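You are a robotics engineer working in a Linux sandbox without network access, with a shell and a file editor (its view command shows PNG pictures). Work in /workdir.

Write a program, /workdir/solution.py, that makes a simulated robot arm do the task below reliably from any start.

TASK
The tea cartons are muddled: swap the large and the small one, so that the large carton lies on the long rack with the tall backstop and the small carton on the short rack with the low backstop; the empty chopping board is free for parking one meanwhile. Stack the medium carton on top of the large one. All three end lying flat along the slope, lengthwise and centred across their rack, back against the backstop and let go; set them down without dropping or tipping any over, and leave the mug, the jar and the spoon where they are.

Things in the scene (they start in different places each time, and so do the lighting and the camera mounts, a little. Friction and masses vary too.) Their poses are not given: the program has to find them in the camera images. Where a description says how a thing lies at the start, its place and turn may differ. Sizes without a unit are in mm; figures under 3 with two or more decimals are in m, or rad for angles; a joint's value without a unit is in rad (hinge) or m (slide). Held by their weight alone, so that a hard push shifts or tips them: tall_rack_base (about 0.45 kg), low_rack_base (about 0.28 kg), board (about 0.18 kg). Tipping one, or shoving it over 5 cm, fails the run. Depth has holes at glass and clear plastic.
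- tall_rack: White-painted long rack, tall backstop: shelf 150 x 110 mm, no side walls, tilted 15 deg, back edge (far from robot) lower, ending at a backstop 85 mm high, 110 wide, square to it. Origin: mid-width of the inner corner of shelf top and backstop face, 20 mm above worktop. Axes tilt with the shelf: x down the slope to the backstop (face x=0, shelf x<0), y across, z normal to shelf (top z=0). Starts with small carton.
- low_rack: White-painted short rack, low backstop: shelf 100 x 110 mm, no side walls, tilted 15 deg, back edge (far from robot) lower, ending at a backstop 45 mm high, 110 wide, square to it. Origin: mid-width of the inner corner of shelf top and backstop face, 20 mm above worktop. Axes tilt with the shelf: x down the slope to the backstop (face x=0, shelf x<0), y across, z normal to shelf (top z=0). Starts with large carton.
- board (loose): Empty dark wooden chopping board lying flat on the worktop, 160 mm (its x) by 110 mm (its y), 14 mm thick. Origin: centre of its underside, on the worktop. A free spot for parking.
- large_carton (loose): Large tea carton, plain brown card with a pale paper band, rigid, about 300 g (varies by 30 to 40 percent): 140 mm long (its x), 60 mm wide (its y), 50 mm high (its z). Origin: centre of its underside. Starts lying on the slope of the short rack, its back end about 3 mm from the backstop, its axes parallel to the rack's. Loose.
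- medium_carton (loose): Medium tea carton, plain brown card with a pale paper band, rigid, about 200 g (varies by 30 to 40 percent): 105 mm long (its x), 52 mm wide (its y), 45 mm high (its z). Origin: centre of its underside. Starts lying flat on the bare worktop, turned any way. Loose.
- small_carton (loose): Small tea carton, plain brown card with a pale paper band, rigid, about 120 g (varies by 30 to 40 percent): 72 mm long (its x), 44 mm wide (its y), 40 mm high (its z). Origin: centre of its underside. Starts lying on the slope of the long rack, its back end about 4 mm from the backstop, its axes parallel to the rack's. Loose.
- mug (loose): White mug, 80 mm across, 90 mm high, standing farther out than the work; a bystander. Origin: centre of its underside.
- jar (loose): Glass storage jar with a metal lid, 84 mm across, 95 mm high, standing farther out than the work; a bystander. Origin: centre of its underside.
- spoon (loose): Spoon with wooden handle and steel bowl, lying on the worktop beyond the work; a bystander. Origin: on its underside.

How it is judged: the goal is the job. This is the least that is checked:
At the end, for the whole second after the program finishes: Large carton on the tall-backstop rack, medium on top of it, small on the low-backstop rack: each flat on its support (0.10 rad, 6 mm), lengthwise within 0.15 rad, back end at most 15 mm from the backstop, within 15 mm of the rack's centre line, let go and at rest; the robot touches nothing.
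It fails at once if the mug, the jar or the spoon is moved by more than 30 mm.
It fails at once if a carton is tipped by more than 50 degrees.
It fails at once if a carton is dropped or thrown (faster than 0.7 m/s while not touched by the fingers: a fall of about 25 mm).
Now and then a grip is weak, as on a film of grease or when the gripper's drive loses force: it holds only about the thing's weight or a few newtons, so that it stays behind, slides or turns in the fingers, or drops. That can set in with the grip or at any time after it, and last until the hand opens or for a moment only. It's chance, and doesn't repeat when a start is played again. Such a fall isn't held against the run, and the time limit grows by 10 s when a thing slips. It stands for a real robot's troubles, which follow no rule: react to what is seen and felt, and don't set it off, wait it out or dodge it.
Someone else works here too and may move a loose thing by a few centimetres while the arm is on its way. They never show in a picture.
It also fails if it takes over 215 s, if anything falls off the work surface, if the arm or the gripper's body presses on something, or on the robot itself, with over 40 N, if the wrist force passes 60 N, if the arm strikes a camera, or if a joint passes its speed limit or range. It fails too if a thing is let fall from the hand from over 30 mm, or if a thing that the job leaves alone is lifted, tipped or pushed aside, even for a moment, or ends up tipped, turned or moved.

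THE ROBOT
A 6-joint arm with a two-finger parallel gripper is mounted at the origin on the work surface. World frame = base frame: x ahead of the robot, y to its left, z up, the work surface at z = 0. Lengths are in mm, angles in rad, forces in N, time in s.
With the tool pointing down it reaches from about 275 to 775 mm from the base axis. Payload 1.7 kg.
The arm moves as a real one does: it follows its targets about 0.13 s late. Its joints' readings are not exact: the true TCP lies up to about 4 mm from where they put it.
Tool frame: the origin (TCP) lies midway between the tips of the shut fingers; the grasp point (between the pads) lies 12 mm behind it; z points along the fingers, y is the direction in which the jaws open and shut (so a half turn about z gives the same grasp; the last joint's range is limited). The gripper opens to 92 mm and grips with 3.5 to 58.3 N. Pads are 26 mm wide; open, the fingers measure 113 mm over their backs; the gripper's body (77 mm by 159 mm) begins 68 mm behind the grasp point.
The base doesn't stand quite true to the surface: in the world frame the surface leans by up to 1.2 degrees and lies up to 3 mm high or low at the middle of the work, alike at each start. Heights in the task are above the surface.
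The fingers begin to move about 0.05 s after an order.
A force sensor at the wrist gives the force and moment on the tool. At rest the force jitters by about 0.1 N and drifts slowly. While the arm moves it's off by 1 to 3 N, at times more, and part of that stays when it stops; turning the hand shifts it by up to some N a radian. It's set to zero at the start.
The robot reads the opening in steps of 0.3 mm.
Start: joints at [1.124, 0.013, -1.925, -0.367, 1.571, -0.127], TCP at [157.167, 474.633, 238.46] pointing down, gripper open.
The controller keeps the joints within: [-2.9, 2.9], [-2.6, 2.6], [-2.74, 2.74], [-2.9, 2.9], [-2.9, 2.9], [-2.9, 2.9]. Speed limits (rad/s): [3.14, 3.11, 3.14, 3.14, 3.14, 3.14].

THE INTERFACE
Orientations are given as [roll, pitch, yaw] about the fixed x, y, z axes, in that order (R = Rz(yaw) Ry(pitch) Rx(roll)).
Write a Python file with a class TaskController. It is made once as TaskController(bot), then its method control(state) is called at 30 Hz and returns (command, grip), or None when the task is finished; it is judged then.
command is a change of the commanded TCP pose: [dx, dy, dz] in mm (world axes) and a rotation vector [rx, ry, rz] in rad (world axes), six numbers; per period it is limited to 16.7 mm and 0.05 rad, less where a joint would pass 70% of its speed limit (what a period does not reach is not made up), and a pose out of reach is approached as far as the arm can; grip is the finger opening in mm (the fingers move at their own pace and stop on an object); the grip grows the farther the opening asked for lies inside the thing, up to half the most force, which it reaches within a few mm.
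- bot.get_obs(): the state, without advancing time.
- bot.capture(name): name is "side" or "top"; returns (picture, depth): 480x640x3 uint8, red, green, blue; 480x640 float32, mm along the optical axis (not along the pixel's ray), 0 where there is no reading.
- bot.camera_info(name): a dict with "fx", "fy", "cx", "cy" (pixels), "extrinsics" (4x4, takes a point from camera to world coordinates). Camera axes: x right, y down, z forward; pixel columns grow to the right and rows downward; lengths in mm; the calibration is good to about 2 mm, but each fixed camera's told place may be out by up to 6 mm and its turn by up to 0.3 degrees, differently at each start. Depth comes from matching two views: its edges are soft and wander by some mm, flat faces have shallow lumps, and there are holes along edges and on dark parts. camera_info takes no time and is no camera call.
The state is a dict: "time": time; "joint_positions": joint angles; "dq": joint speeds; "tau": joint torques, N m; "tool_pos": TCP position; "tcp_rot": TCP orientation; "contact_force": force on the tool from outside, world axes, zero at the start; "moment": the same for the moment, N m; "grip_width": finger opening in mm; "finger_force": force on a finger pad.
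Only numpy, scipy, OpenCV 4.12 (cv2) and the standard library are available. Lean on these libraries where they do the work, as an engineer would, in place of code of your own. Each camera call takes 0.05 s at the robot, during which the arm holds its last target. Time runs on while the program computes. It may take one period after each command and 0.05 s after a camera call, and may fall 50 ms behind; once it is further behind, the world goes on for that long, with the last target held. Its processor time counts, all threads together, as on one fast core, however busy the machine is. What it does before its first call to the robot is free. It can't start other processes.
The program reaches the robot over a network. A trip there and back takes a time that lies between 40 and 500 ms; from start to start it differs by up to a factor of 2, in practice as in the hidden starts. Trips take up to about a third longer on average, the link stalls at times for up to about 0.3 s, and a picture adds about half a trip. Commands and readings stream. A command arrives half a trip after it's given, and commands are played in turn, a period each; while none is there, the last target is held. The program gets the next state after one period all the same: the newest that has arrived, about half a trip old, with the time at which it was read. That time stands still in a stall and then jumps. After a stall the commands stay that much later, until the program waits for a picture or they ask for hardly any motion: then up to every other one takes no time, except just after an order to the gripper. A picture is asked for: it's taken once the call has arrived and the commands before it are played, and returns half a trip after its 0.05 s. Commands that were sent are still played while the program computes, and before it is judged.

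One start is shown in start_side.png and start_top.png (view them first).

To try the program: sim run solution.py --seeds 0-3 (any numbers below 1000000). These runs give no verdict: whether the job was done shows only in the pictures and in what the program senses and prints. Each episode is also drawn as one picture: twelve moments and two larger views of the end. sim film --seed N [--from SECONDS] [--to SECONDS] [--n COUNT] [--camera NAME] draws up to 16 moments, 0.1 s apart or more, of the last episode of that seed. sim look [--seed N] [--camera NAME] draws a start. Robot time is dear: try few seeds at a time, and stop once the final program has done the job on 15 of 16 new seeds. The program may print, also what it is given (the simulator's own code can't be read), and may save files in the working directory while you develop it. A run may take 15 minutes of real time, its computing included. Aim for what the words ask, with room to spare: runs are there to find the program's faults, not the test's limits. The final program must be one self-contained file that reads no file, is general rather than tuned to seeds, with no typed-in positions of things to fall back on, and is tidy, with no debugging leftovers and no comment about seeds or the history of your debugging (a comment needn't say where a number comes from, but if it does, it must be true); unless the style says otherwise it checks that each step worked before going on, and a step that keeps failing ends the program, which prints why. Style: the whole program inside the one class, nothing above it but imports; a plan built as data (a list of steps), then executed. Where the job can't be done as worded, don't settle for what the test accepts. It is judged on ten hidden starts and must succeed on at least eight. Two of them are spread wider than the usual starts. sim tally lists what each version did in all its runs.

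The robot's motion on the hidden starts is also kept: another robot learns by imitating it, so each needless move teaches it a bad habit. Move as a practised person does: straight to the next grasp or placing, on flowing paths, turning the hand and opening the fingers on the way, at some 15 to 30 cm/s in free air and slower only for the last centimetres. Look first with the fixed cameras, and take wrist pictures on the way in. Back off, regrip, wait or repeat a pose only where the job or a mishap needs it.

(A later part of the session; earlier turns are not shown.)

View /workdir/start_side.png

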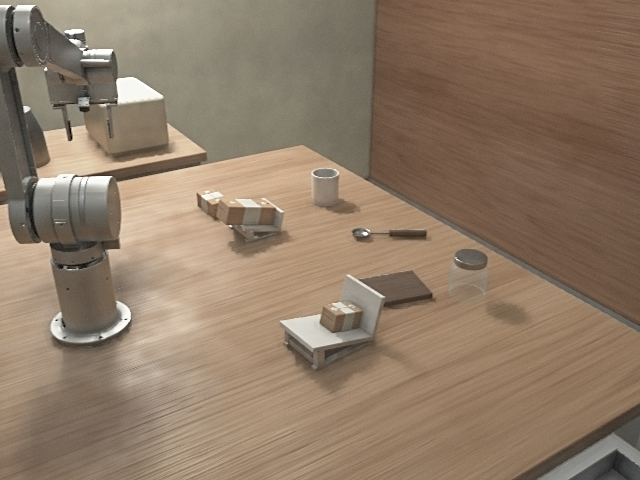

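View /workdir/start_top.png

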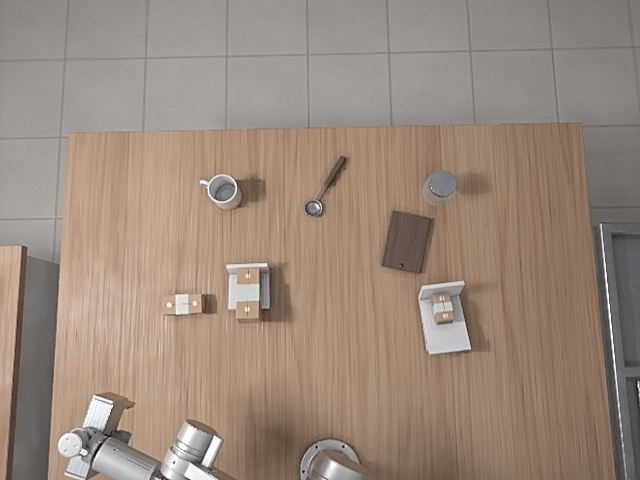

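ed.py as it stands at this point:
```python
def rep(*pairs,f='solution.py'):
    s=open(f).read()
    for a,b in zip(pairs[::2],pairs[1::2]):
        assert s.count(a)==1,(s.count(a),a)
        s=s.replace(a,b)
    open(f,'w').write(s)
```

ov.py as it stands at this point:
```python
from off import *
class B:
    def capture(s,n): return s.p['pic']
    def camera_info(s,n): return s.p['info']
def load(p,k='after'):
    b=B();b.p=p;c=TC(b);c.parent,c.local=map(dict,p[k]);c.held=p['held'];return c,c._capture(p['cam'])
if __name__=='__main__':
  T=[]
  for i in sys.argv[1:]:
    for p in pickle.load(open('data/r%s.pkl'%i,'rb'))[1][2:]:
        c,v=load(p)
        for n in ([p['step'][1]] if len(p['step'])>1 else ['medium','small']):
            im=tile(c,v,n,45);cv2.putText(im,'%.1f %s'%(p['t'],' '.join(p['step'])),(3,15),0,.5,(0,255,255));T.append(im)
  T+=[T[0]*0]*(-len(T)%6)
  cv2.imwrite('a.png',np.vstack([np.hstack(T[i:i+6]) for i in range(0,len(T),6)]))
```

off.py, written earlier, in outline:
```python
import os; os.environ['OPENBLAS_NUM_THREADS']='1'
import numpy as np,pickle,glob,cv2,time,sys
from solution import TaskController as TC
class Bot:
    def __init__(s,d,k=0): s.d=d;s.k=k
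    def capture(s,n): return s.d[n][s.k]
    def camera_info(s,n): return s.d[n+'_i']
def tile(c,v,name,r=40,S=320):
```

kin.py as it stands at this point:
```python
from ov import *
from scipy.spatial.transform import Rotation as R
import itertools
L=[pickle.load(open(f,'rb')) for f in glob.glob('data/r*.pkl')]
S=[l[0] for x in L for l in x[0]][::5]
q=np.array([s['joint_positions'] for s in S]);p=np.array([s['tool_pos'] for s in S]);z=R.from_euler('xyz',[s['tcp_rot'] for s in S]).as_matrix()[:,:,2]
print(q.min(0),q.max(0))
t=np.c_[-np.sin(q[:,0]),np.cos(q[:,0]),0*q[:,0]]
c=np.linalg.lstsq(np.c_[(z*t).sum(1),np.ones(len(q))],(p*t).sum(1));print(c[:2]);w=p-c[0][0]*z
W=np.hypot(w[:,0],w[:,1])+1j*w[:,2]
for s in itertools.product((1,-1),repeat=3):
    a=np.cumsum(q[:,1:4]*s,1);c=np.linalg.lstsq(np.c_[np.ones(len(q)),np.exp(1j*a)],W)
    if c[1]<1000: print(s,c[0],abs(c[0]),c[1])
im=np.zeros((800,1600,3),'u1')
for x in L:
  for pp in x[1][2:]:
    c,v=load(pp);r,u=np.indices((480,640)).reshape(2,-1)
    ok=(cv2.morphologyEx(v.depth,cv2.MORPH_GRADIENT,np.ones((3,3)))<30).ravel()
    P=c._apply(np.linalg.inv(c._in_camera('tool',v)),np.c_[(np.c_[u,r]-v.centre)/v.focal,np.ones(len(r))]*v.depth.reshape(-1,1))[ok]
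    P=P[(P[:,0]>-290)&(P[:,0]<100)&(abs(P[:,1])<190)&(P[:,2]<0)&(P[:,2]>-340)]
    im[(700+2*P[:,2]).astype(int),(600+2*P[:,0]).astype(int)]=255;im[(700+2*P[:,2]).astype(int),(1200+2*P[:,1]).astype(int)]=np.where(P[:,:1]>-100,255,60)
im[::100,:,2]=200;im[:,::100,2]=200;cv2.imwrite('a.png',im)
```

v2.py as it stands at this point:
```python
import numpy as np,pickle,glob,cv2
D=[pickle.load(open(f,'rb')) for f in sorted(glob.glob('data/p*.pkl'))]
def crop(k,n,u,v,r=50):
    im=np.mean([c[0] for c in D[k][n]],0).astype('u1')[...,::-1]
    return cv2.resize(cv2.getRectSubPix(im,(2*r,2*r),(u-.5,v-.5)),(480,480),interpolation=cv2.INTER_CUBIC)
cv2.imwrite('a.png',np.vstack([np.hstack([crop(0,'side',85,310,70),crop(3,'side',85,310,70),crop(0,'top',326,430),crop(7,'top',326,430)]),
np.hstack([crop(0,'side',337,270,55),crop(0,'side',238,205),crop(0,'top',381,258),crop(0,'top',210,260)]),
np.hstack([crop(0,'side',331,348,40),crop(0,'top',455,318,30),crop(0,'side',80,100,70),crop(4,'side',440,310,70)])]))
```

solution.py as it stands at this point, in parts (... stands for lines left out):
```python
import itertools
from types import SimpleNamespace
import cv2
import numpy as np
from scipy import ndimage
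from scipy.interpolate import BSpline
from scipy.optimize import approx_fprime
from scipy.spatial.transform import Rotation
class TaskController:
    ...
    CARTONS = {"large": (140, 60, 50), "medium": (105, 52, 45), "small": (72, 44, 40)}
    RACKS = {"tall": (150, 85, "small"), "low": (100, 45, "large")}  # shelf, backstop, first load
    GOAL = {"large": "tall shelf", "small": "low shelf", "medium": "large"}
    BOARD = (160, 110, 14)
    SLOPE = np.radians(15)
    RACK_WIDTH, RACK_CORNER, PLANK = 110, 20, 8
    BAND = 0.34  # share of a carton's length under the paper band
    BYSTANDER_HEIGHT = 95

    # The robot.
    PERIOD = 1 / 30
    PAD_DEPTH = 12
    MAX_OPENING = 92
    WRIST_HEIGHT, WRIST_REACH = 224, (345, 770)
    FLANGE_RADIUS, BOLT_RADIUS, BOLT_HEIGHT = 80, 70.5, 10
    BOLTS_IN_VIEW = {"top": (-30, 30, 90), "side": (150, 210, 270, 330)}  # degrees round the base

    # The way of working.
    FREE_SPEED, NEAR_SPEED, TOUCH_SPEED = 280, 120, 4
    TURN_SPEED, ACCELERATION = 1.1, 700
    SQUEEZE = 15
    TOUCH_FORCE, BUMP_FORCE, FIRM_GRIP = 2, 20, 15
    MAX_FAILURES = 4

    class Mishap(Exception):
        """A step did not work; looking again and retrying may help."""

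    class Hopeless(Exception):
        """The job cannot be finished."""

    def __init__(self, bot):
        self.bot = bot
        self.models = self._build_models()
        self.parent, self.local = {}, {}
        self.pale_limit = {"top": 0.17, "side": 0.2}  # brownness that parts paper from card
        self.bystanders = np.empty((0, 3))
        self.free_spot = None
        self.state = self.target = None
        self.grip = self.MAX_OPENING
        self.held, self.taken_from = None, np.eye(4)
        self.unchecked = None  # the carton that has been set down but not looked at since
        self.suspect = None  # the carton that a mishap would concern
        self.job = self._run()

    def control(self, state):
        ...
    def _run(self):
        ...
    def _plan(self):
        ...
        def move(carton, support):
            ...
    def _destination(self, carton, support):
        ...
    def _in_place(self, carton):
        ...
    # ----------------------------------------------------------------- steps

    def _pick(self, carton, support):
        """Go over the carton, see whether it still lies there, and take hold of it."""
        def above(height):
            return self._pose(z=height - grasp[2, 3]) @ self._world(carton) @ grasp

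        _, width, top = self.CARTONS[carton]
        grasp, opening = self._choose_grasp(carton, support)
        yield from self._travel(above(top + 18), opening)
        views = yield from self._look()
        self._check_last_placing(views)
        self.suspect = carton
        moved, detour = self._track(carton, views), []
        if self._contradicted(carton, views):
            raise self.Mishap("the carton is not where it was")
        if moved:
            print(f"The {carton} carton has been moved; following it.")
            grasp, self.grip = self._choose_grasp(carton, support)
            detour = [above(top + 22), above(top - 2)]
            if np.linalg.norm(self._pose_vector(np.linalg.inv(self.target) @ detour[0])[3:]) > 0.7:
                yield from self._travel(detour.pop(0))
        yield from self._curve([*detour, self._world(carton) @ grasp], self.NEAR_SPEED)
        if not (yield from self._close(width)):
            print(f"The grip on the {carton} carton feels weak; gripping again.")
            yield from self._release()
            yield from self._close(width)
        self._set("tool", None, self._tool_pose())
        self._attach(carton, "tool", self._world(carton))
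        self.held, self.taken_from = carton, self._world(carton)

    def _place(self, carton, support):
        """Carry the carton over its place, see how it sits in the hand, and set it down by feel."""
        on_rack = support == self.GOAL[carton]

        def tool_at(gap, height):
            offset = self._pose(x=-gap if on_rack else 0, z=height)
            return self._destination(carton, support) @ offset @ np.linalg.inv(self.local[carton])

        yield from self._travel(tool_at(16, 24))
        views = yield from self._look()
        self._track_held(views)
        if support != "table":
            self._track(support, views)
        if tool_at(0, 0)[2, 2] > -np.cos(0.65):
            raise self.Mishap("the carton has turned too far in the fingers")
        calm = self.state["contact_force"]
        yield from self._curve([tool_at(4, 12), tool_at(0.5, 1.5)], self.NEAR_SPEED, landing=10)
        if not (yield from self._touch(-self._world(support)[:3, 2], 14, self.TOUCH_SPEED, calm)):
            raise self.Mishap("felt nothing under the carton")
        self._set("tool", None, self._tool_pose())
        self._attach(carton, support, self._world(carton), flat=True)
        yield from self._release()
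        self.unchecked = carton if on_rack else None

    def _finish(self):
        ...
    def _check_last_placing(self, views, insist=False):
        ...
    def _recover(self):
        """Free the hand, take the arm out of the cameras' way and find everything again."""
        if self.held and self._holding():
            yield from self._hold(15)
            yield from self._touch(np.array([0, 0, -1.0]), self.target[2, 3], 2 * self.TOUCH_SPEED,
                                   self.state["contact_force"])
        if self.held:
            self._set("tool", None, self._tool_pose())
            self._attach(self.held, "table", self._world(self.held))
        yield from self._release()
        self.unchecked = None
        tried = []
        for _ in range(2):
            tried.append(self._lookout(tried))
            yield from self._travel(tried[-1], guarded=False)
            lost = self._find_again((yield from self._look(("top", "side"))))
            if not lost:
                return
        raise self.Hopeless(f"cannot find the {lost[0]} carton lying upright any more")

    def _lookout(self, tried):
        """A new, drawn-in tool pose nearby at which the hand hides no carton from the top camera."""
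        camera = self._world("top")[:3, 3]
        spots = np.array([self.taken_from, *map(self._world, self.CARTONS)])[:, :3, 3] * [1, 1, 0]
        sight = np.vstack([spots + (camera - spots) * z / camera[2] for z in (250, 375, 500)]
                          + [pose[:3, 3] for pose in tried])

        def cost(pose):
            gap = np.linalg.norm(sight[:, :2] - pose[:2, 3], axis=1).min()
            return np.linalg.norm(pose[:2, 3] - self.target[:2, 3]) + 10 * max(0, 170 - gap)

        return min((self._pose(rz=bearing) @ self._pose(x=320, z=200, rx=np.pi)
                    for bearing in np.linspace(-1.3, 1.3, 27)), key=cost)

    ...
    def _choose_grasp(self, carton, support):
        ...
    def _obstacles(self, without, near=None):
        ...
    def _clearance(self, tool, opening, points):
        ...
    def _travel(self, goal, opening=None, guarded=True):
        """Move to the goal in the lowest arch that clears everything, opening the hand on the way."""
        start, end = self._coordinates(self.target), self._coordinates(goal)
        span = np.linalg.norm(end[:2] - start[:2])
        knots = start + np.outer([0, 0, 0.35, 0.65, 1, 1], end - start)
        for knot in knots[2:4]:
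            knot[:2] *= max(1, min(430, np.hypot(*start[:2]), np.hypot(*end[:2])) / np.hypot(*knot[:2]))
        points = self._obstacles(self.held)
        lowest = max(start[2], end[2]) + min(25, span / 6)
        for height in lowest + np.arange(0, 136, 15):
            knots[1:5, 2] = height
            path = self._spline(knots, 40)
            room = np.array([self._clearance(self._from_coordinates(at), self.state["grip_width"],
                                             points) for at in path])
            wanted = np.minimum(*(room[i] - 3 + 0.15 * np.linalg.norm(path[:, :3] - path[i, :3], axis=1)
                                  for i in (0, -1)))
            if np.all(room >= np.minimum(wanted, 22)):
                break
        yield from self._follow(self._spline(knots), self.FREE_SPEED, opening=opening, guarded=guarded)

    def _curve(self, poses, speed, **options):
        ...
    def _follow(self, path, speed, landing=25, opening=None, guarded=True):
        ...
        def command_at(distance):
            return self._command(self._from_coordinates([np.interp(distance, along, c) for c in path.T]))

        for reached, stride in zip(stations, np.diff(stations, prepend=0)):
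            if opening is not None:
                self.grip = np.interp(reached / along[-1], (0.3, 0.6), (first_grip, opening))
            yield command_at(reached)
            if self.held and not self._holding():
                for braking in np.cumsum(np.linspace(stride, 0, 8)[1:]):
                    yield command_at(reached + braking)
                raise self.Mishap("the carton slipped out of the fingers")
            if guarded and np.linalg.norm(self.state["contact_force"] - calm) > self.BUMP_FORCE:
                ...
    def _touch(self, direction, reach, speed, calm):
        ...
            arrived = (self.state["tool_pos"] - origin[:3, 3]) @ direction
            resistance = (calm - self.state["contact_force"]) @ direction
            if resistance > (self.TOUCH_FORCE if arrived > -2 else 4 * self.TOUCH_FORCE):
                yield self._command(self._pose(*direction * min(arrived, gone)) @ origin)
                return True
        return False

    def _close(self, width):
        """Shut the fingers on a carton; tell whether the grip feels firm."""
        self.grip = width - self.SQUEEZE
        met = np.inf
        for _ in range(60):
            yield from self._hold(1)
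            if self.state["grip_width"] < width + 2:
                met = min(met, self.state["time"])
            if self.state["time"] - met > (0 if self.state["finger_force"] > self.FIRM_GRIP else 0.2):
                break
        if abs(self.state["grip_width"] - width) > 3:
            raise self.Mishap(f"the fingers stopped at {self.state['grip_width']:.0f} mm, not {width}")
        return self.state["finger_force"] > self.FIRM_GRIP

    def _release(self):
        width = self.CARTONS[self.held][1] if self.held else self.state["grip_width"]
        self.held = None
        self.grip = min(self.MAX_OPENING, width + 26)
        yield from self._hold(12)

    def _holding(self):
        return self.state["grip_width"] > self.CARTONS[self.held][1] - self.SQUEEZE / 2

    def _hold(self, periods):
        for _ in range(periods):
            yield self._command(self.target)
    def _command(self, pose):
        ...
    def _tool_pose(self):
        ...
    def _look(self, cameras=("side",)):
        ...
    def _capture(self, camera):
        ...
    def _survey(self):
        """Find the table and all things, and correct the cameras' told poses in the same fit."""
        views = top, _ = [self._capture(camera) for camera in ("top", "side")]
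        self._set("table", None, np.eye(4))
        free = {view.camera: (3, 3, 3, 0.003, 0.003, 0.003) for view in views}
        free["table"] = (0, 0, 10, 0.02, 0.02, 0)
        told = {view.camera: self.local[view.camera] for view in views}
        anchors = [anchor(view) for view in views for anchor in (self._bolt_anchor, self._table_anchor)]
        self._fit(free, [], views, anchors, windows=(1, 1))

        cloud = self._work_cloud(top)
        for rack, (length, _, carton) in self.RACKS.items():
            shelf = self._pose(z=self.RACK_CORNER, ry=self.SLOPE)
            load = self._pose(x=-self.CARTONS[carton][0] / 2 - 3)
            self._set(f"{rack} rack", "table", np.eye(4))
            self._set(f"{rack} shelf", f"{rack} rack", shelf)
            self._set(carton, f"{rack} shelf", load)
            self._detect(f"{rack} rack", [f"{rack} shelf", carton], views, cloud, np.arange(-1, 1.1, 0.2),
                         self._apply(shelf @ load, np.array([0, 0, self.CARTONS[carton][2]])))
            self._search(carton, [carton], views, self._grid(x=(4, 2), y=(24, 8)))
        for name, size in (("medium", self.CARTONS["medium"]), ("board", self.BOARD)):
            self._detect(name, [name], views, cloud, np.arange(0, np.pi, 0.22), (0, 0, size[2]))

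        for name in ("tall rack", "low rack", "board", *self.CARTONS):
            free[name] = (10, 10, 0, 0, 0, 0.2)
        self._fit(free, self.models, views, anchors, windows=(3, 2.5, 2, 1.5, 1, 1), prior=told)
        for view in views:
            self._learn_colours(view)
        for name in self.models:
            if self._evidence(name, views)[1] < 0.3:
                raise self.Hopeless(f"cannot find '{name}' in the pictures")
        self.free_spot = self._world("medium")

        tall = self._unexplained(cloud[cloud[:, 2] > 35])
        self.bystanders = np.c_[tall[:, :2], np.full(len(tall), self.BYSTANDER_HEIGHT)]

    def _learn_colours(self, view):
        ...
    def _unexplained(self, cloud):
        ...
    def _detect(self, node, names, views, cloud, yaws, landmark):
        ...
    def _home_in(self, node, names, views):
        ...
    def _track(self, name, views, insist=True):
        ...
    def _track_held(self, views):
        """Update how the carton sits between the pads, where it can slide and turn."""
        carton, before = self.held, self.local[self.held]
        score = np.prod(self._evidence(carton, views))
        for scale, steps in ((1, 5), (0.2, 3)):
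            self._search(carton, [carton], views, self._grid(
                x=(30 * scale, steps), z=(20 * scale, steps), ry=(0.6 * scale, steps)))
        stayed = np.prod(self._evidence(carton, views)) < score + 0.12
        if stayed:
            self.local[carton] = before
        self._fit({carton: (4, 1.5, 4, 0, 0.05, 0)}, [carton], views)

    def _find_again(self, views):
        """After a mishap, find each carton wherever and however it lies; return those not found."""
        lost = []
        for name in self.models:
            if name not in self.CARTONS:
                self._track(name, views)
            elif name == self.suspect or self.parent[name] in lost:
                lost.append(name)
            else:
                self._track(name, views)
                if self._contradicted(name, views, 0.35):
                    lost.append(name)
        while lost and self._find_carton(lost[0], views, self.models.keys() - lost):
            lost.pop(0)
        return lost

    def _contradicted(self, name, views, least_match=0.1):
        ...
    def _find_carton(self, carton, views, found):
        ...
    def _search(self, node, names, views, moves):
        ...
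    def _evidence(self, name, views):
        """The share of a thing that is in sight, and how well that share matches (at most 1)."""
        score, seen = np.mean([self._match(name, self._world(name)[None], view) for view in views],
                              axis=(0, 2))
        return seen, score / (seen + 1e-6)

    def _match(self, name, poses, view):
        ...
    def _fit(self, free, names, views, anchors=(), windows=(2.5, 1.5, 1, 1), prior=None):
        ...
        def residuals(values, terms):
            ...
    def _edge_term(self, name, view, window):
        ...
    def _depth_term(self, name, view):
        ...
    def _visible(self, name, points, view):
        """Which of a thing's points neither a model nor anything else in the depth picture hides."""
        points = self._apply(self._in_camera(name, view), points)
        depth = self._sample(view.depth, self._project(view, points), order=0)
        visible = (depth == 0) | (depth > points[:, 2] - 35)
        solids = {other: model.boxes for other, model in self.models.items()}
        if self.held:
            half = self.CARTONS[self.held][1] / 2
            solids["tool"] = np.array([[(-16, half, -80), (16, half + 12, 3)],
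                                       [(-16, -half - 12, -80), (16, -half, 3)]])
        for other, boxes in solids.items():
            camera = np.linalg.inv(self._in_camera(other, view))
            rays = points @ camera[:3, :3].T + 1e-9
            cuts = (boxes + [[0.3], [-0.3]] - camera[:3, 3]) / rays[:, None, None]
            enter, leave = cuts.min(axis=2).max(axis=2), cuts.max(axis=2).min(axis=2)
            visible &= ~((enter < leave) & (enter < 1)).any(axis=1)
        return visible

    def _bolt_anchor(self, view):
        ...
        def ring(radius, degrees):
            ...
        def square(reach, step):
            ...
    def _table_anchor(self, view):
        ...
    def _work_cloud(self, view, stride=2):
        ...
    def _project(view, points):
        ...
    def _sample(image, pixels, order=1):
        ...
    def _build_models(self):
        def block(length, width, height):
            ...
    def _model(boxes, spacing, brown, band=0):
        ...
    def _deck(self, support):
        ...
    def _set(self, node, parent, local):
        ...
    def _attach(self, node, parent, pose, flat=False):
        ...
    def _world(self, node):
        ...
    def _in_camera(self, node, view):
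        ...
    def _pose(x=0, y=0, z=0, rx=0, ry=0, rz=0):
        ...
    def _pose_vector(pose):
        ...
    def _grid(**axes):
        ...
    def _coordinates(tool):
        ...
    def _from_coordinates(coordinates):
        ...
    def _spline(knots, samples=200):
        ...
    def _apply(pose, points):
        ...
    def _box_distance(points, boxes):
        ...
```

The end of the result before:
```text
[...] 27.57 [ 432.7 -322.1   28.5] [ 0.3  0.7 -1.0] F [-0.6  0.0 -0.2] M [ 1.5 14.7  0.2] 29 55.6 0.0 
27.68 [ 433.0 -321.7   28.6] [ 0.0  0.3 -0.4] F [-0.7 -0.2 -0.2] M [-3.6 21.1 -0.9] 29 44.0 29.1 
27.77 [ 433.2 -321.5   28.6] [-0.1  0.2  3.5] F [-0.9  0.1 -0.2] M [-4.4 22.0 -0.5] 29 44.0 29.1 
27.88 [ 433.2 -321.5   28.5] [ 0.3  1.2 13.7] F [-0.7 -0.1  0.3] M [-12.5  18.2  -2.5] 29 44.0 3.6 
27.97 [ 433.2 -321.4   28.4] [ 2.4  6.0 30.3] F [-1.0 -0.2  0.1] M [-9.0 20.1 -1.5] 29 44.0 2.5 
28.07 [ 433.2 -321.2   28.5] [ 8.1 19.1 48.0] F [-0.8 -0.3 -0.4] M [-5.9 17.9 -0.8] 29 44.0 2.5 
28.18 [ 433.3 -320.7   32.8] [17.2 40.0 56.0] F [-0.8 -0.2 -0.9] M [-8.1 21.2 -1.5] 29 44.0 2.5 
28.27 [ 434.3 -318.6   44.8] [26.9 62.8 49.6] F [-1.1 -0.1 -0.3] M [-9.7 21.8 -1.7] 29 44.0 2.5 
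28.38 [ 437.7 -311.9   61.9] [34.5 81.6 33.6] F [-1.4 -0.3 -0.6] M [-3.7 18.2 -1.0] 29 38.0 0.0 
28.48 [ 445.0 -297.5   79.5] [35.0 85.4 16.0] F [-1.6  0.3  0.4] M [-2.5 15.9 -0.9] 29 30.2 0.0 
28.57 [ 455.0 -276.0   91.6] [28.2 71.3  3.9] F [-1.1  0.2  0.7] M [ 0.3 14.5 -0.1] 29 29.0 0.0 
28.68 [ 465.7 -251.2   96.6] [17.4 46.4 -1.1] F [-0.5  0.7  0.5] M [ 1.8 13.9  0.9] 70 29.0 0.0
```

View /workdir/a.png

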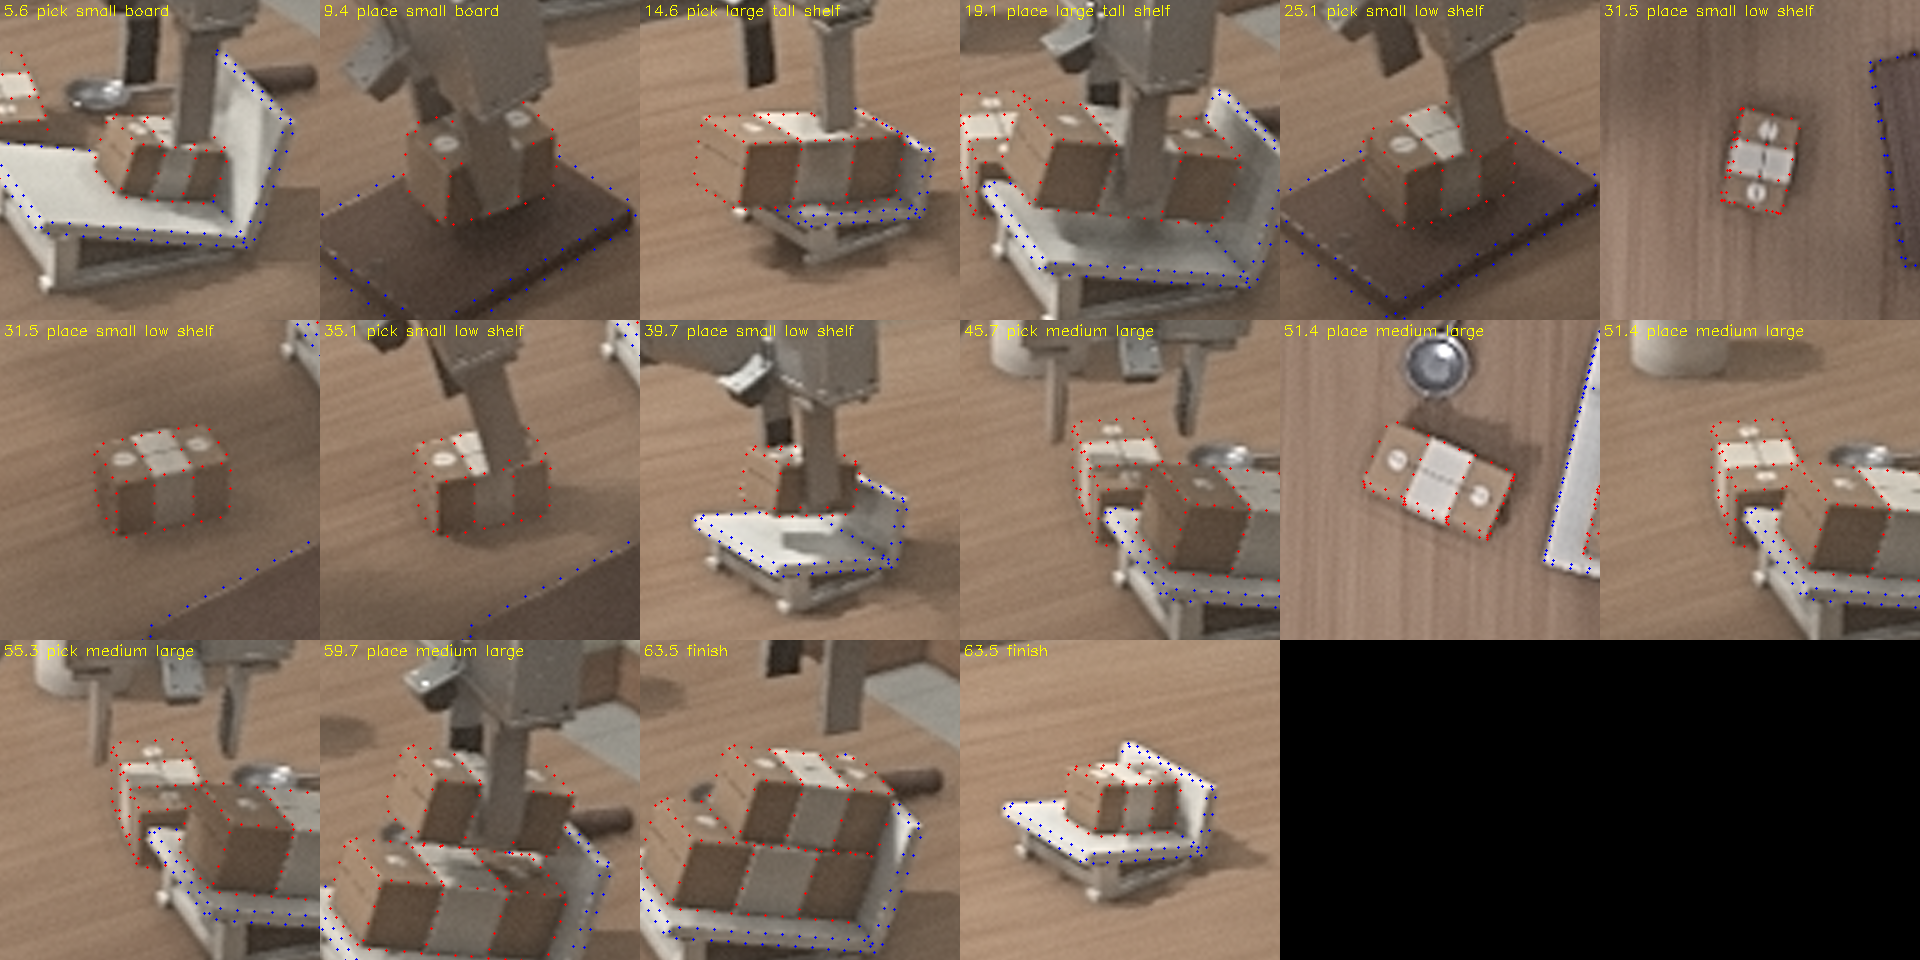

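```bash
cd /workdir; python3 - <<'E'
from ed import rep
s=open('solution.py').read()
def between(a,b): return s[s.index(a):s.index(b)]
rep(
'''    class Hopeless(''','''    class WeakGrip(Mishap):
        """The grip has faded while the carton is barely off its support."""

    class Hopeless(''',
between("        if not (yield from self._close(width)):","    def _place("),
'''        yield from self._close(carton)

    def _regrip(self, carton):
        """Put a barely lifted carton back by feel, open the fingers and grip it afresh."""
        yield from self._hold(15)
        back = self.gripped_at[:3, 3] - self.target[:3, 3]
        distance = np.linalg.norm(back)
        if distance > 1:
            yield from self._touch(back / distance, distance, 2 * self.TOUCH_SPEED,
                                   self.state["contact_force"])
        lying = self.gripped_at @ self.local[carton]
        self._attach(carton, "table", lying)
        yield from self._release()
        yield from self._curve([self.gripped_at], self.NEAR_SPEED)
        yield from self._close(carton)

'''.replace('''        lying = self.gripped_at @ self.local[carton]
        self._attach(carton, "table", lying)
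''','''        self._attach(carton, "table", self._world(carton))
'''),
"        _, width, top = self.CARTONS[carton]\n","        top = self.CARTONS[carton][2]\n",
"        yield from self._travel(tool_at(16, 24))\n",'''        try:
            yield from self._travel(tool_at(18, 28))
        except self.WeakGrip:
            print(f"The grip on the {carton} carton feels weak; gripping it afresh.")
            yield from self._regrip(carton)
            yield from self._travel(tool_at(18, 28))
''',
between("    def _close(","    def _holding("),
'''    def _close(self, carton):
        """Shut the fingers and check by the opening that they hold the carton across its width."""
        _, width, height = self.CARTONS[carton]
        self.grip = width - self.SQUEEZE
        for _ in range(45):
            before = self.state
            yield from self._hold(1)
            opening = self.state["grip_width"]
            if (self.state["time"] > before["time"] and abs(opening - before["grip_width"]) < 0.5
                    and opening < width + 2):
                break
        if abs(opening - height) < 1.5:
            yield from self._release()
            raise self.Hopeless(f"the {carton} carton lies on its side and cannot be righted")
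        if abs(opening - width) > 3:
            raise self.Mishap(f"the fingers stopped at {opening:.0f} mm instead of {width} mm")
        self._set("tool", None, self._tool_pose())
        self._attach(carton, "tool", self._world(carton))
        self.held, self.gripped_at = carton, self.target

    def _release(self):
        """Open the fingers and wait until they are seen to part."""
        width = self.CARTONS[self.held][1] if self.held else self.state["grip_width"]
        self.held = None
        self.grip = min(self.MAX_OPENING, width + 26)
        for _ in range(90):
            yield from self._hold(1)
            if self.state["grip_width"] > min(width + 3, self.grip - 3):
                return
        raise self.Hopeless("the fingers do not open")

''',
"self.held, self.taken_from = None","self.held, self.gripped_at = None",
"[self.taken_from, *map","[self.gripped_at, *map",
"""            if self.held and not self._holding():
                for braking in np.cumsum(np.linspace(stride, 0, 8)[1:]):
                    yield command_at(reached + braking)
                raise self.Mishap("the carton slipped out of the fingers")
""","""            trouble = self._grip_trouble()
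            if trouble:
                for braking in np.cumsum(np.arange(stride - 1.2, 0, -1.2)):
                    yield command_at(reached + braking)
                raise trouble
""",
"    def _holding(self):",'''    def _grip_trouble(self):
        """The mishap that the fingers' readings point to, if any."""
        if not self.held:
            return None
        if not self._holding():
            return self.Mishap("the carton slipped out of the fingers")
        lifted = np.linalg.norm(self.target[:3, 3] - self.gripped_at[:3, 3])
        if lifted < 25 and self.state["finger_force"] < self.FIRM_GRIP:
            return self.WeakGrip("the grip is weak")
        return None

    def _holding(self):''',
"= 2, 20, 15","= 2, 20, 20",
between("        lowest = max(start[2]","            path = self._spline(knots, 40)"),
'''        rise = np.array([np.clip(150 - start[2], 0, 50), 35]) * min(1, span / 100)
        knots[1:5, 2] += np.interp(shares[1:5], (0, 1), rise)
        for floor in knots[1:5, 2].min() + np.arange(0, 170, 15):
            knots[1:5, 2] = np.maximum(knots[1:5, 2], floor)
''',
"        knots = start + np.outer([0, 0, 0.35, 0.65, 1, 1], end - start)\n","        shares = (0, 0, 0.35, 0.65, 1, 1)\n        knots = start + np.outer(shares, end - start)\n",
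"np.minimum(wanted, 22)","np.minimum(wanted, 32 if self.held else 22)",
"""        score, seen = np.mean([self._match(name, self._world(name)[None], view) for view in views],
                              axis=(0, 2))
        return seen, score / (seen + 1e-6)
""","""        scores, seen = np.hstack([self._match(name, self._world(name)[None], view) for view in views])
        return seen.max(), scores.sum() / (seen.sum() + 1e-6)
""",
"The share of a thing that is in sight, and how well that share matches (at most 1).","The share of a thing in the best view's sight, and how well what is seen matches (up to 1).",
"""            raise self.Mishap("the carton is not where it was")
""","""            raise self.Mishap("the carton is not where it was")
        if self._evidence(carton, views)[0] < 0.2 and not self.just_found:
            raise self.Mishap("the carton is hidden from both cameras")
        self.just_found = False
""",
"            if not lost:\n","            if not lost:\n                self.just_found = True\n",
"        self.suspect = None  #","        self.just_found = False  # whether all cartons were found anew just before this pick\n        self.suspect = None  #",
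"""        self.bystanders = np.c_[tall[:, :2], np.full(len(tall), self.BYSTANDER_HEIGHT)]
""","""        pixels = self._project(top, self._apply(self._in_camera("table", top), cloud))
        steel = (self._sample(top.brown, pixels) < self.pale_limit["top"]) & (cloud[:, 2] < 35)
        flat = self._unexplained(cloud[steel])
        tall[:, 2], flat[:, 2] = self.JAR_HEIGHT, self.SPOON_HEIGHT
        self.bystanders = self._apply(self._world("table"), np.vstack([tall, flat]))
""",
"    BYSTANDER_HEIGHT = 95\n","    JAR_HEIGHT, SPOON_HEIGHT = 95, 18  # allowed for over any tall and any flat bystander\n",
)
E
cat > st.py <<'E'
from ov import *
g=np.random.default_rng(0);E=[];H=[]
for f in sorted(glob.glob('data/r*.pkl')):
  P=pickle.load(open(f,'rb'))[1]
  for i,p in enumerate(P[2:],2):
    if p['cam']!='side' or P[i-1]['cam']=='top' and P[i-1]['t']==p['t'] or len(p['step'])<2: continue
    n=p['step'][1];e=[]
    for k in range(8):
      c,v=load(p);V=[v]
      if i+1<len(P) and P[i+1]['cam']=='top' and P[i+1]['t']-p['t']<1.2: V.append(load(P[i+1])[1])
      T=c.local[n];ev=c._evidence(n,V);a=g.uniform(0,6.3)
      if p['step'][0]=='pick':
        r=g.uniform(8,45);c.local[n]=T@c._pose(r*np.cos(a),r*np.sin(a),rz=g.uniform(-.3,.3)*(k%2));c._track(n,V,False)
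      else:
        c.local[n]=T@c._pose(g.uniform(-10,10),0,g.uniform(0,18),ry=g.uniform(-.4,.4)*(k%2));c._track_held(V)
      d=pv(np.linalg.inv(T)@c.local[n]);e.append([np.linalg.norm(d[:3]),np.linalg.norm(d[3:])])
    e=np.array(e);(E if p['step'][0]=='pick' else H).extend(e)
    if e.max()>5: print(f,p['t'],p['step'],'%.2f %.2f'%ev,e[:,0],e[:,1])
for x in E,H: print(len(x),np.percentile(x,[50,90,99,100],axis=0).T)
E
python3 st.py; python3 off.py | grep '^t\|!!' | awk '{print $2,$NF}'
```

```text
data/r30827.pkl 26.9667 ('place', 'small', 'low shelf') 0.82 0.52 [0.6 5.2 2.8 2.1 0.6 1.  2.7 6.1] [ 0.2 11.7  7.4  1.1  1.1  1.5  6.8 15.3]
data/r33919.pkl 9.2167 ('place', 'small', 'board') 0.74 0.69 [0.4 0.4 0.7 0.5 6.7 0.7 0.5 0.5] [1.3 0.3 1.8 1.  1.  1.4 1.4 1.6]
data/r33919.pkl 40.4417 ('place', 'medium', 'large') 0.69 0.63 [2.6 2.4 2.4 3.9 1.8 2.5 1.8 0.9] [0.9 0.4 0.5 7.1 0.4 0.5 0.4 1. ]
data/r34951.pkl 28.2917 ('place', 'small', 'low shelf') 0.78 0.38 [ 9.9  5.9  9.9  0.6  7.6  1.5 11.5 12.2] [21.  12.  21.   2.2 17.1  4.2 23.7 24.3]
data/r34951.pkl 40.4833 ('place', 'medium', 'large') 0.67 0.48 [0.9 4.7 5.2 0.9 0.1 0.4 2.7 5.1] [0.9 4.5 4.2 0.6 0.5 1.  1.3 5.2]
data/r40806.pkl 45.275 ('pick', 'medium', 'large') 0.92 0.70 [1.6 0.4 0.9 0.8 1.4 0.5 1.  1.3] [4.4 0.6 1.3 1.7 7.  0.6 1.4 7.9]
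data/r40806.pkl 59.6833 ('place', 'medium', 'large') 0.67 0.42 [1.1 0.7 0.8 0.7 1.5 0.6 0.7 5.7] [ 0.   1.   0.9  0.7  0.7  1.4  0.7 14.8]
data/r43935.pkl 11.725 ('place', 'small', 'board') 0.73 0.55 [ 3.   7.1  2.9  5.4  0.7 12.1  3.   0.3] [ 6.  14.2  6.1 12.2  0.4 24.8  6.1  1.1]
data/r43935.pkl 28.0583 ('pick', 'small', 'low shelf') 0.84 0.71 [ 0.5  0.5  0.5  0.5  0.5  0.5  0.5 10.6] [ 0.   0.   0.   0.   0.   0.   0.1 10. ]
data/r43935.pkl 32.8667 ('place', 'small', 'low shelf') 0.74 0.61 [1.  7.5 1.  4.  0.8 0.8 0.8 0.7] [ 0.9 17.4  0.9 11.3  0.1  0.1  0.1  1. ]
data/r44251.pkl 4.4083 ('pick', 'small', 'board') 0.82 0.72 [0.2 0.3 0.4 9.9 0.3 0.3 0.2 0.2] [0.7 0.9 1.1 2.4 0.8 1.  0.8 0.8]
data/r44251.pkl 32.2167 ('pick', 'small', 'low shelf') 0.79 0.70 [2.6 0.3 0.2 0.2 0.2 3.  0.2 0.2] [0.2 0.7 1.3 1.2 1.4 5.1 1.2 1.3]
data/r44251.pkl 37.1917 ('place', 'small', 'low shelf') 0.76 0.42 [3.5 6.2 2.2 4.  2.3 1.7 1.8 2. ] [ 3.3 12.3  3.2  0.   3.5  4.2  4.9  4.1]
data/r45311.pkl 9.2833 ('place', 'small', 'board') 0.71 0.52 [4.3 2.9 5.3 2.8 2.5 2.4 4.5 6.5] [14.5  6.8 13.7  6.5  5.9  5.7 15.7 13.7]
data/r45311.pkl 27.2333 ('place', 'small', 'low shelf') 0.67 0.53 [ 1.8  3.2  0.2  0.9 12.1  3.1  2.7  2. ] [ 4.5  7.1  0.1  3.  25.   7.4  3.9  4.9]
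data/r51572.pkl 28.6083 ('place', 'small', 'low shelf') 0.71 0.60 [0.7 2.9 1.3 1.2 1.3 3.8 5.  5. ] [0.3 4.7 1.5 1.6 1.4 7.  9.9 9.8]
data/r51572.pkl 39.85 ('place', 'medium', 'large') 0.75 0.58 [0.6 0.2 0.1 0.4 7.5 0.2 0.4 4.4] [0.2 0.5 0.1 0.9 0.8 0.4 0.2 1.9]
data/r58333.pkl 9.1 ('place', 'small', 'board') 0.74 0.35 [1.6 0.8 1.  0.6 0.8 6.4 1.  0.7] [ 2.1  1.6  3.   0.5  2.4 15.4  2.4  0.8]
data/r58333.pkl 26.375 ('place', 'small', 'low shelf') 0.75 0.45 [2.  1.5 1.7 1.5 0.5 2.2 2.  1.6] [11.7  4.   4.6  3.7  0.9 10.8  1.1  4.4]
data/r65900.pkl 4.05 ('pick', 'small', 'board') 0.72 0.74 [0.4 0.2 0.3 0.4 0.4 5.3 0.2 0.2] [0.9 1.4 1.4 0.9 0.5 2.2 1.4 1.5]
data/r70652.pkl 9.4083 ('place', 'small', 'board') 0.70 0.70 [1.2 2.3 2.6 1.6 2.3 7.2 2.5 0.9] [ 2.   3.9  5.1  4.   4.8 17.8  5.1  0.2]
data/r70652.pkl 45.6667 ('pick', 'medium', 'large') 0.58 0.58 [0.2 2.4 0.2 1.5 1.2 2.3 1.4 1.3] [0.2 6.8 0.3 5.7 4.  6.2 4.9 4.8]
data/r70652.pkl 55.325 ('pick', 'medium', 'large') 0.64 0.59 [7.6 0.3 0.3 0.3 0.2 0.2 0.2 0.3] [0.4 0.9 0.5 0.4 0.2 0.2 0.2 0.5]
data/r71083.pkl 8.6583 ('place', 'small', 'board') 0.71 0.63 [0.6 4.1 5.2 7.4 5.8 3.9 7.3 1.6] [ 1.4 10.4 15.7 17.4 15.9  7.3 16.8  4. ]
448 [[ 0.2  0.8  4.7 10.6]
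 [ 0.1  0.8  6.  10. ]]
376 [[ 1.   3.8 10.3 12.2]
 [ 0.4  6.8 21.7 25. ]]
0.46 1295
0.46 1303
0.48 1344
0.46 1328
0.46 1465
0.45 1407
0.48 1261
0.49 1372
```

```bash
cd /workdir; python3 - <<'E'
from ed import rep
s=open('solution.py').read()
def between(a,b): return s[s.index(a):s.index(b)]
rep(between("        solids = {other","            camera = np.linalg.inv(self._in_camera(other"),"        for other, model in self.models.items():\n",
"cuts = (boxes +","cuts = (model.boxes +",
"""        carton, before = self.held, self.local[self.held]
""","""        carton, before = self.held, self.local[self.held]
        for view in views:
            self._mask_finger(view, self.CARTONS[carton][1])
""",
"        stayed = np.prod(self._evidence(carton, views)) < score + 0.12\n        if stayed:\n","        if np.prod(self._evidence(carton, views)) < score + 0.06:\n",
"    def _find_again(",'''    def _mask_finger(self, view, opening):
        """Mark what the nearer finger covers as hidden: soft depth cannot tell it from the carton."""
        tool = self._in_camera("tool", view)
        side = np.sign(np.linalg.inv(tool)[1, 3])
        corners = itertools.product((-15, 15), side * (opening / 2 + np.array([0, 11])), (-80, 2))
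        outline = cv2.convexHull(np.int32(self._project(view, self._apply(tool, np.array([*corners]))) + 0.5))
        cv2.fillConvexPoly(view.depth, outline, 1)

    def _find_again(''')
E
sed -i "s/      T=c.local\[n\];ev/      if p['step'][0]=='place' and k==0:\n        c0,v0=load(p,'before');c0.local['tool']=c.local['tool'];b=c0.local[n];c0._track_held([v0]);Z.append(pv(np.linalg.inv(b)@c0.local[n]))\n      T=c.local[n];ev/; s/E=\[\];H/Z=[];E=[];H/" st.py; echo "Z=np.array(Z);print(Z.mean(0),Z.std(0),Z[abs(Z).max(1)>3.5])">>st.py; python3 st.py | grep -v pick
cat > by.py <<'E'
from off import *
T=[]
for f in sorted(glob.glob('data/p*.pkl'))[::2]:
    c=TC(Bot(pickle.load(open(f,'rb'))));c._survey();v=c._capture('top');im=v.colour[...,::-1].astype('u1').copy()
    for P in c.bystanders:
        u=c._project(v,c._apply(c._in_camera(None,v),P)).astype(int);im[u[1],u[0]]=(0,0,255) if P[2]>50 else (255,0,0)
    T.append(im[100:400])
cv2.imwrite('a.png',np.vstack([np.hstack(T[:2]),np.hstack(T[2:])]))
E
python3 by.py
```

View /workdir/a.png

```text
data/r30827.pkl 9.1167 ('place', 'small', 'board') 0.71 0.52 [1.6 1.3 1.3 1.3 1.1 1.3 4.1 1.2] [ 0.   0.1  0.2  1.2  0.8  0.1 10.6  0.4]
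data/r30827.pkl 26.9667 ('place', 'small', 'low shelf') 0.82 0.52 [5.2 5.1 2.7 4.9 0.6 1.7 5.2 3. ] [12.9 12.4  7.1 14.3  0.8  3.5 13.   8.4]
data/r33919.pkl 9.2167 ('place', 'small', 'board') 0.74 0.69 [2.4 0.9 1.2 2.8 2.3 2.4 5.4 0.4] [ 4.8  1.5  2.3  5.6  4.8  5.  13.4  1.2]
data/r34951.pkl 28.2917 ('place', 'small', 'low shelf') 0.78 0.38 [0.5 5.4 4.2 5.  4.2 1.9 4.4 1. ] [ 2.4 11.8 10.1 12.3 10.2  4.8 10.   3.4]
data/r34951.pkl 40.4833 ('place', 'medium', 'large') 0.67 0.48 [0.9 0.2 0.2 1.3 0.9 5.3 3.3 0.6] [0.9 0.6 0.3 1.4 0.9 8.1 2.  0.2]
data/r43935.pkl 11.725 ('place', 'small', 'board') 0.73 0.55 [0.2 0.6 0.2 1.7 2.2 0.2 2.9 0.2] [0.5 1.7 0.8 3.5 5.  0.4 5.7 0.3]
data/r44251.pkl 7.8167 ('place', 'small', 'board') 0.59 0.68 [3.7 0.8 0.9 1.  0.5 0.3 1.2 1. ] [9.8 0.9 0.8 0.9 0.2 0.1 1.2 1.2]
data/r44251.pkl 37.1917 ('place', 'small', 'low shelf') 0.76 0.42 [1.8 1.1 1.1 5.4 1.1 2.3 3.4 2.1] [ 8.5  7.5  7.6 13.4  7.6  3.7 10.3  3.6]
data/r45311.pkl 9.2833 ('place', 'small', 'board') 0.71 0.52 [3.1 2.2 3.5 1.7 2.8 2.9 0.7 3.3] [9.4 5.1 7.5 4.6 6.3 6.3 2.7 6.9]
data/r45311.pkl 27.2333 ('place', 'small', 'low shelf') 0.67 0.53 [1.6 1.9 0.3 0.7 0.3 2.7 0.2 0.6] [4.3 4.9 0.1 3.  0.1 6.5 0.1 2.3]
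data/r51572.pkl 28.6083 ('place', 'small', 'low shelf') 0.71 0.60 [5.3 5.2 3.6 5.3 5.3 5.1 5.1 5.2] [10.2  9.6  8.  10.7 10.3  9.8  9.3 10.1]
data/r58333.pkl 9.1 ('place', 'small', 'board') 0.74 0.35 [1.4 1.  1.3 1.1 1.2 6.1 1.  0.7] [ 3.9  0.6  3.1  3.4  3.3 15.1  0.9  0.8]
data/r58333.pkl 26.375 ('place', 'small', 'low shelf') 0.75 0.45 [1.1 1.5 0.5 1.5 1.2 2.2 1.6 0.5] [ 2.9  4.1  1.3  3.7  0.9 10.8  4.1  1.2]
data/r65900.pkl 29.025 ('place', 'small', 'low shelf') 0.68 0.72 [2.  0.6 0.7 0.8 0.7 0.6 2.2 1.8] [2.7 0.9 1.1 2.  0.6 0.5 5.1 3. ]
data/r70652.pkl 9.4083 ('place', 'small', 'board') 0.70 0.70 [2.5 1.7 2.7 0.6 2.8 1.5 2.6 1.7] [4.1 2.6 5.2 0.2 5.2 2.2 4.2 1.5]
data/r70652.pkl 39.6667 ('place', 'small', 'low shelf') 0.56 0.66 [0.1 0.1 0.7 0.2 4.5 0.4 0.3 0.3] [0.1 0.2 1.3 0.1 9.4 0.3 0.3 1. ]
data/r71083.pkl 8.6583 ('place', 'small', 'board') 0.71 0.63 [6.5 5.1 4.1 5.  4.8 3.7 5.3 0.3] [18.4 15.1  9.9 17.7 17.4  6.5 18.   0.7]
448 [[ 0.2  0.8  4.7 10.6]
 [ 0.1  0.8  6.  10. ]]
376 [[ 0.9  3.1  5.4  6.5]
 [ 0.3  7.5 15.7 18.4]]
[-0.8  0.8  0.5 -0.   0.8  0. ] [2.3 0.6 2.1 0.  2.  0. ] [[ -3.6   1.2   0.7   0.    0.2   0. ]
 [ -4.8   1.    0.4  -0.   -1.5   0. ]
 [ -3.8   1.6   1.    0.    1.2  -0. ]
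 [ -0.2   0.4   5.3  -0.    9.9   0. ]
 [ -4.2   0.1   1.1   0.    1.4   0. ]
 [ -3.5   0.8   0.4   0.   -0.6   0. ]
 [ -6.5   1.3  -2.2   0.    8.6   0. ]
 [  8.2   0.9 -10.    0.    0.7  -0. ]
 [ -3.8   0.4  -0.5  -0.    0.2   0. ]]
Traceback (most recent call last):
  File "/workdir/by.py", line 6, in <module>
    u=c._project(v,c._apply(c._in_camera(None,v),P)).astype(int);im[u[1],u[0]]=(0,0,255) if P[2]>50 else (255,0,0)
                                                                 ~~^^^^^^^^^^^
IndexError: index 640 is out of bounds for axis 1 with size 640
```

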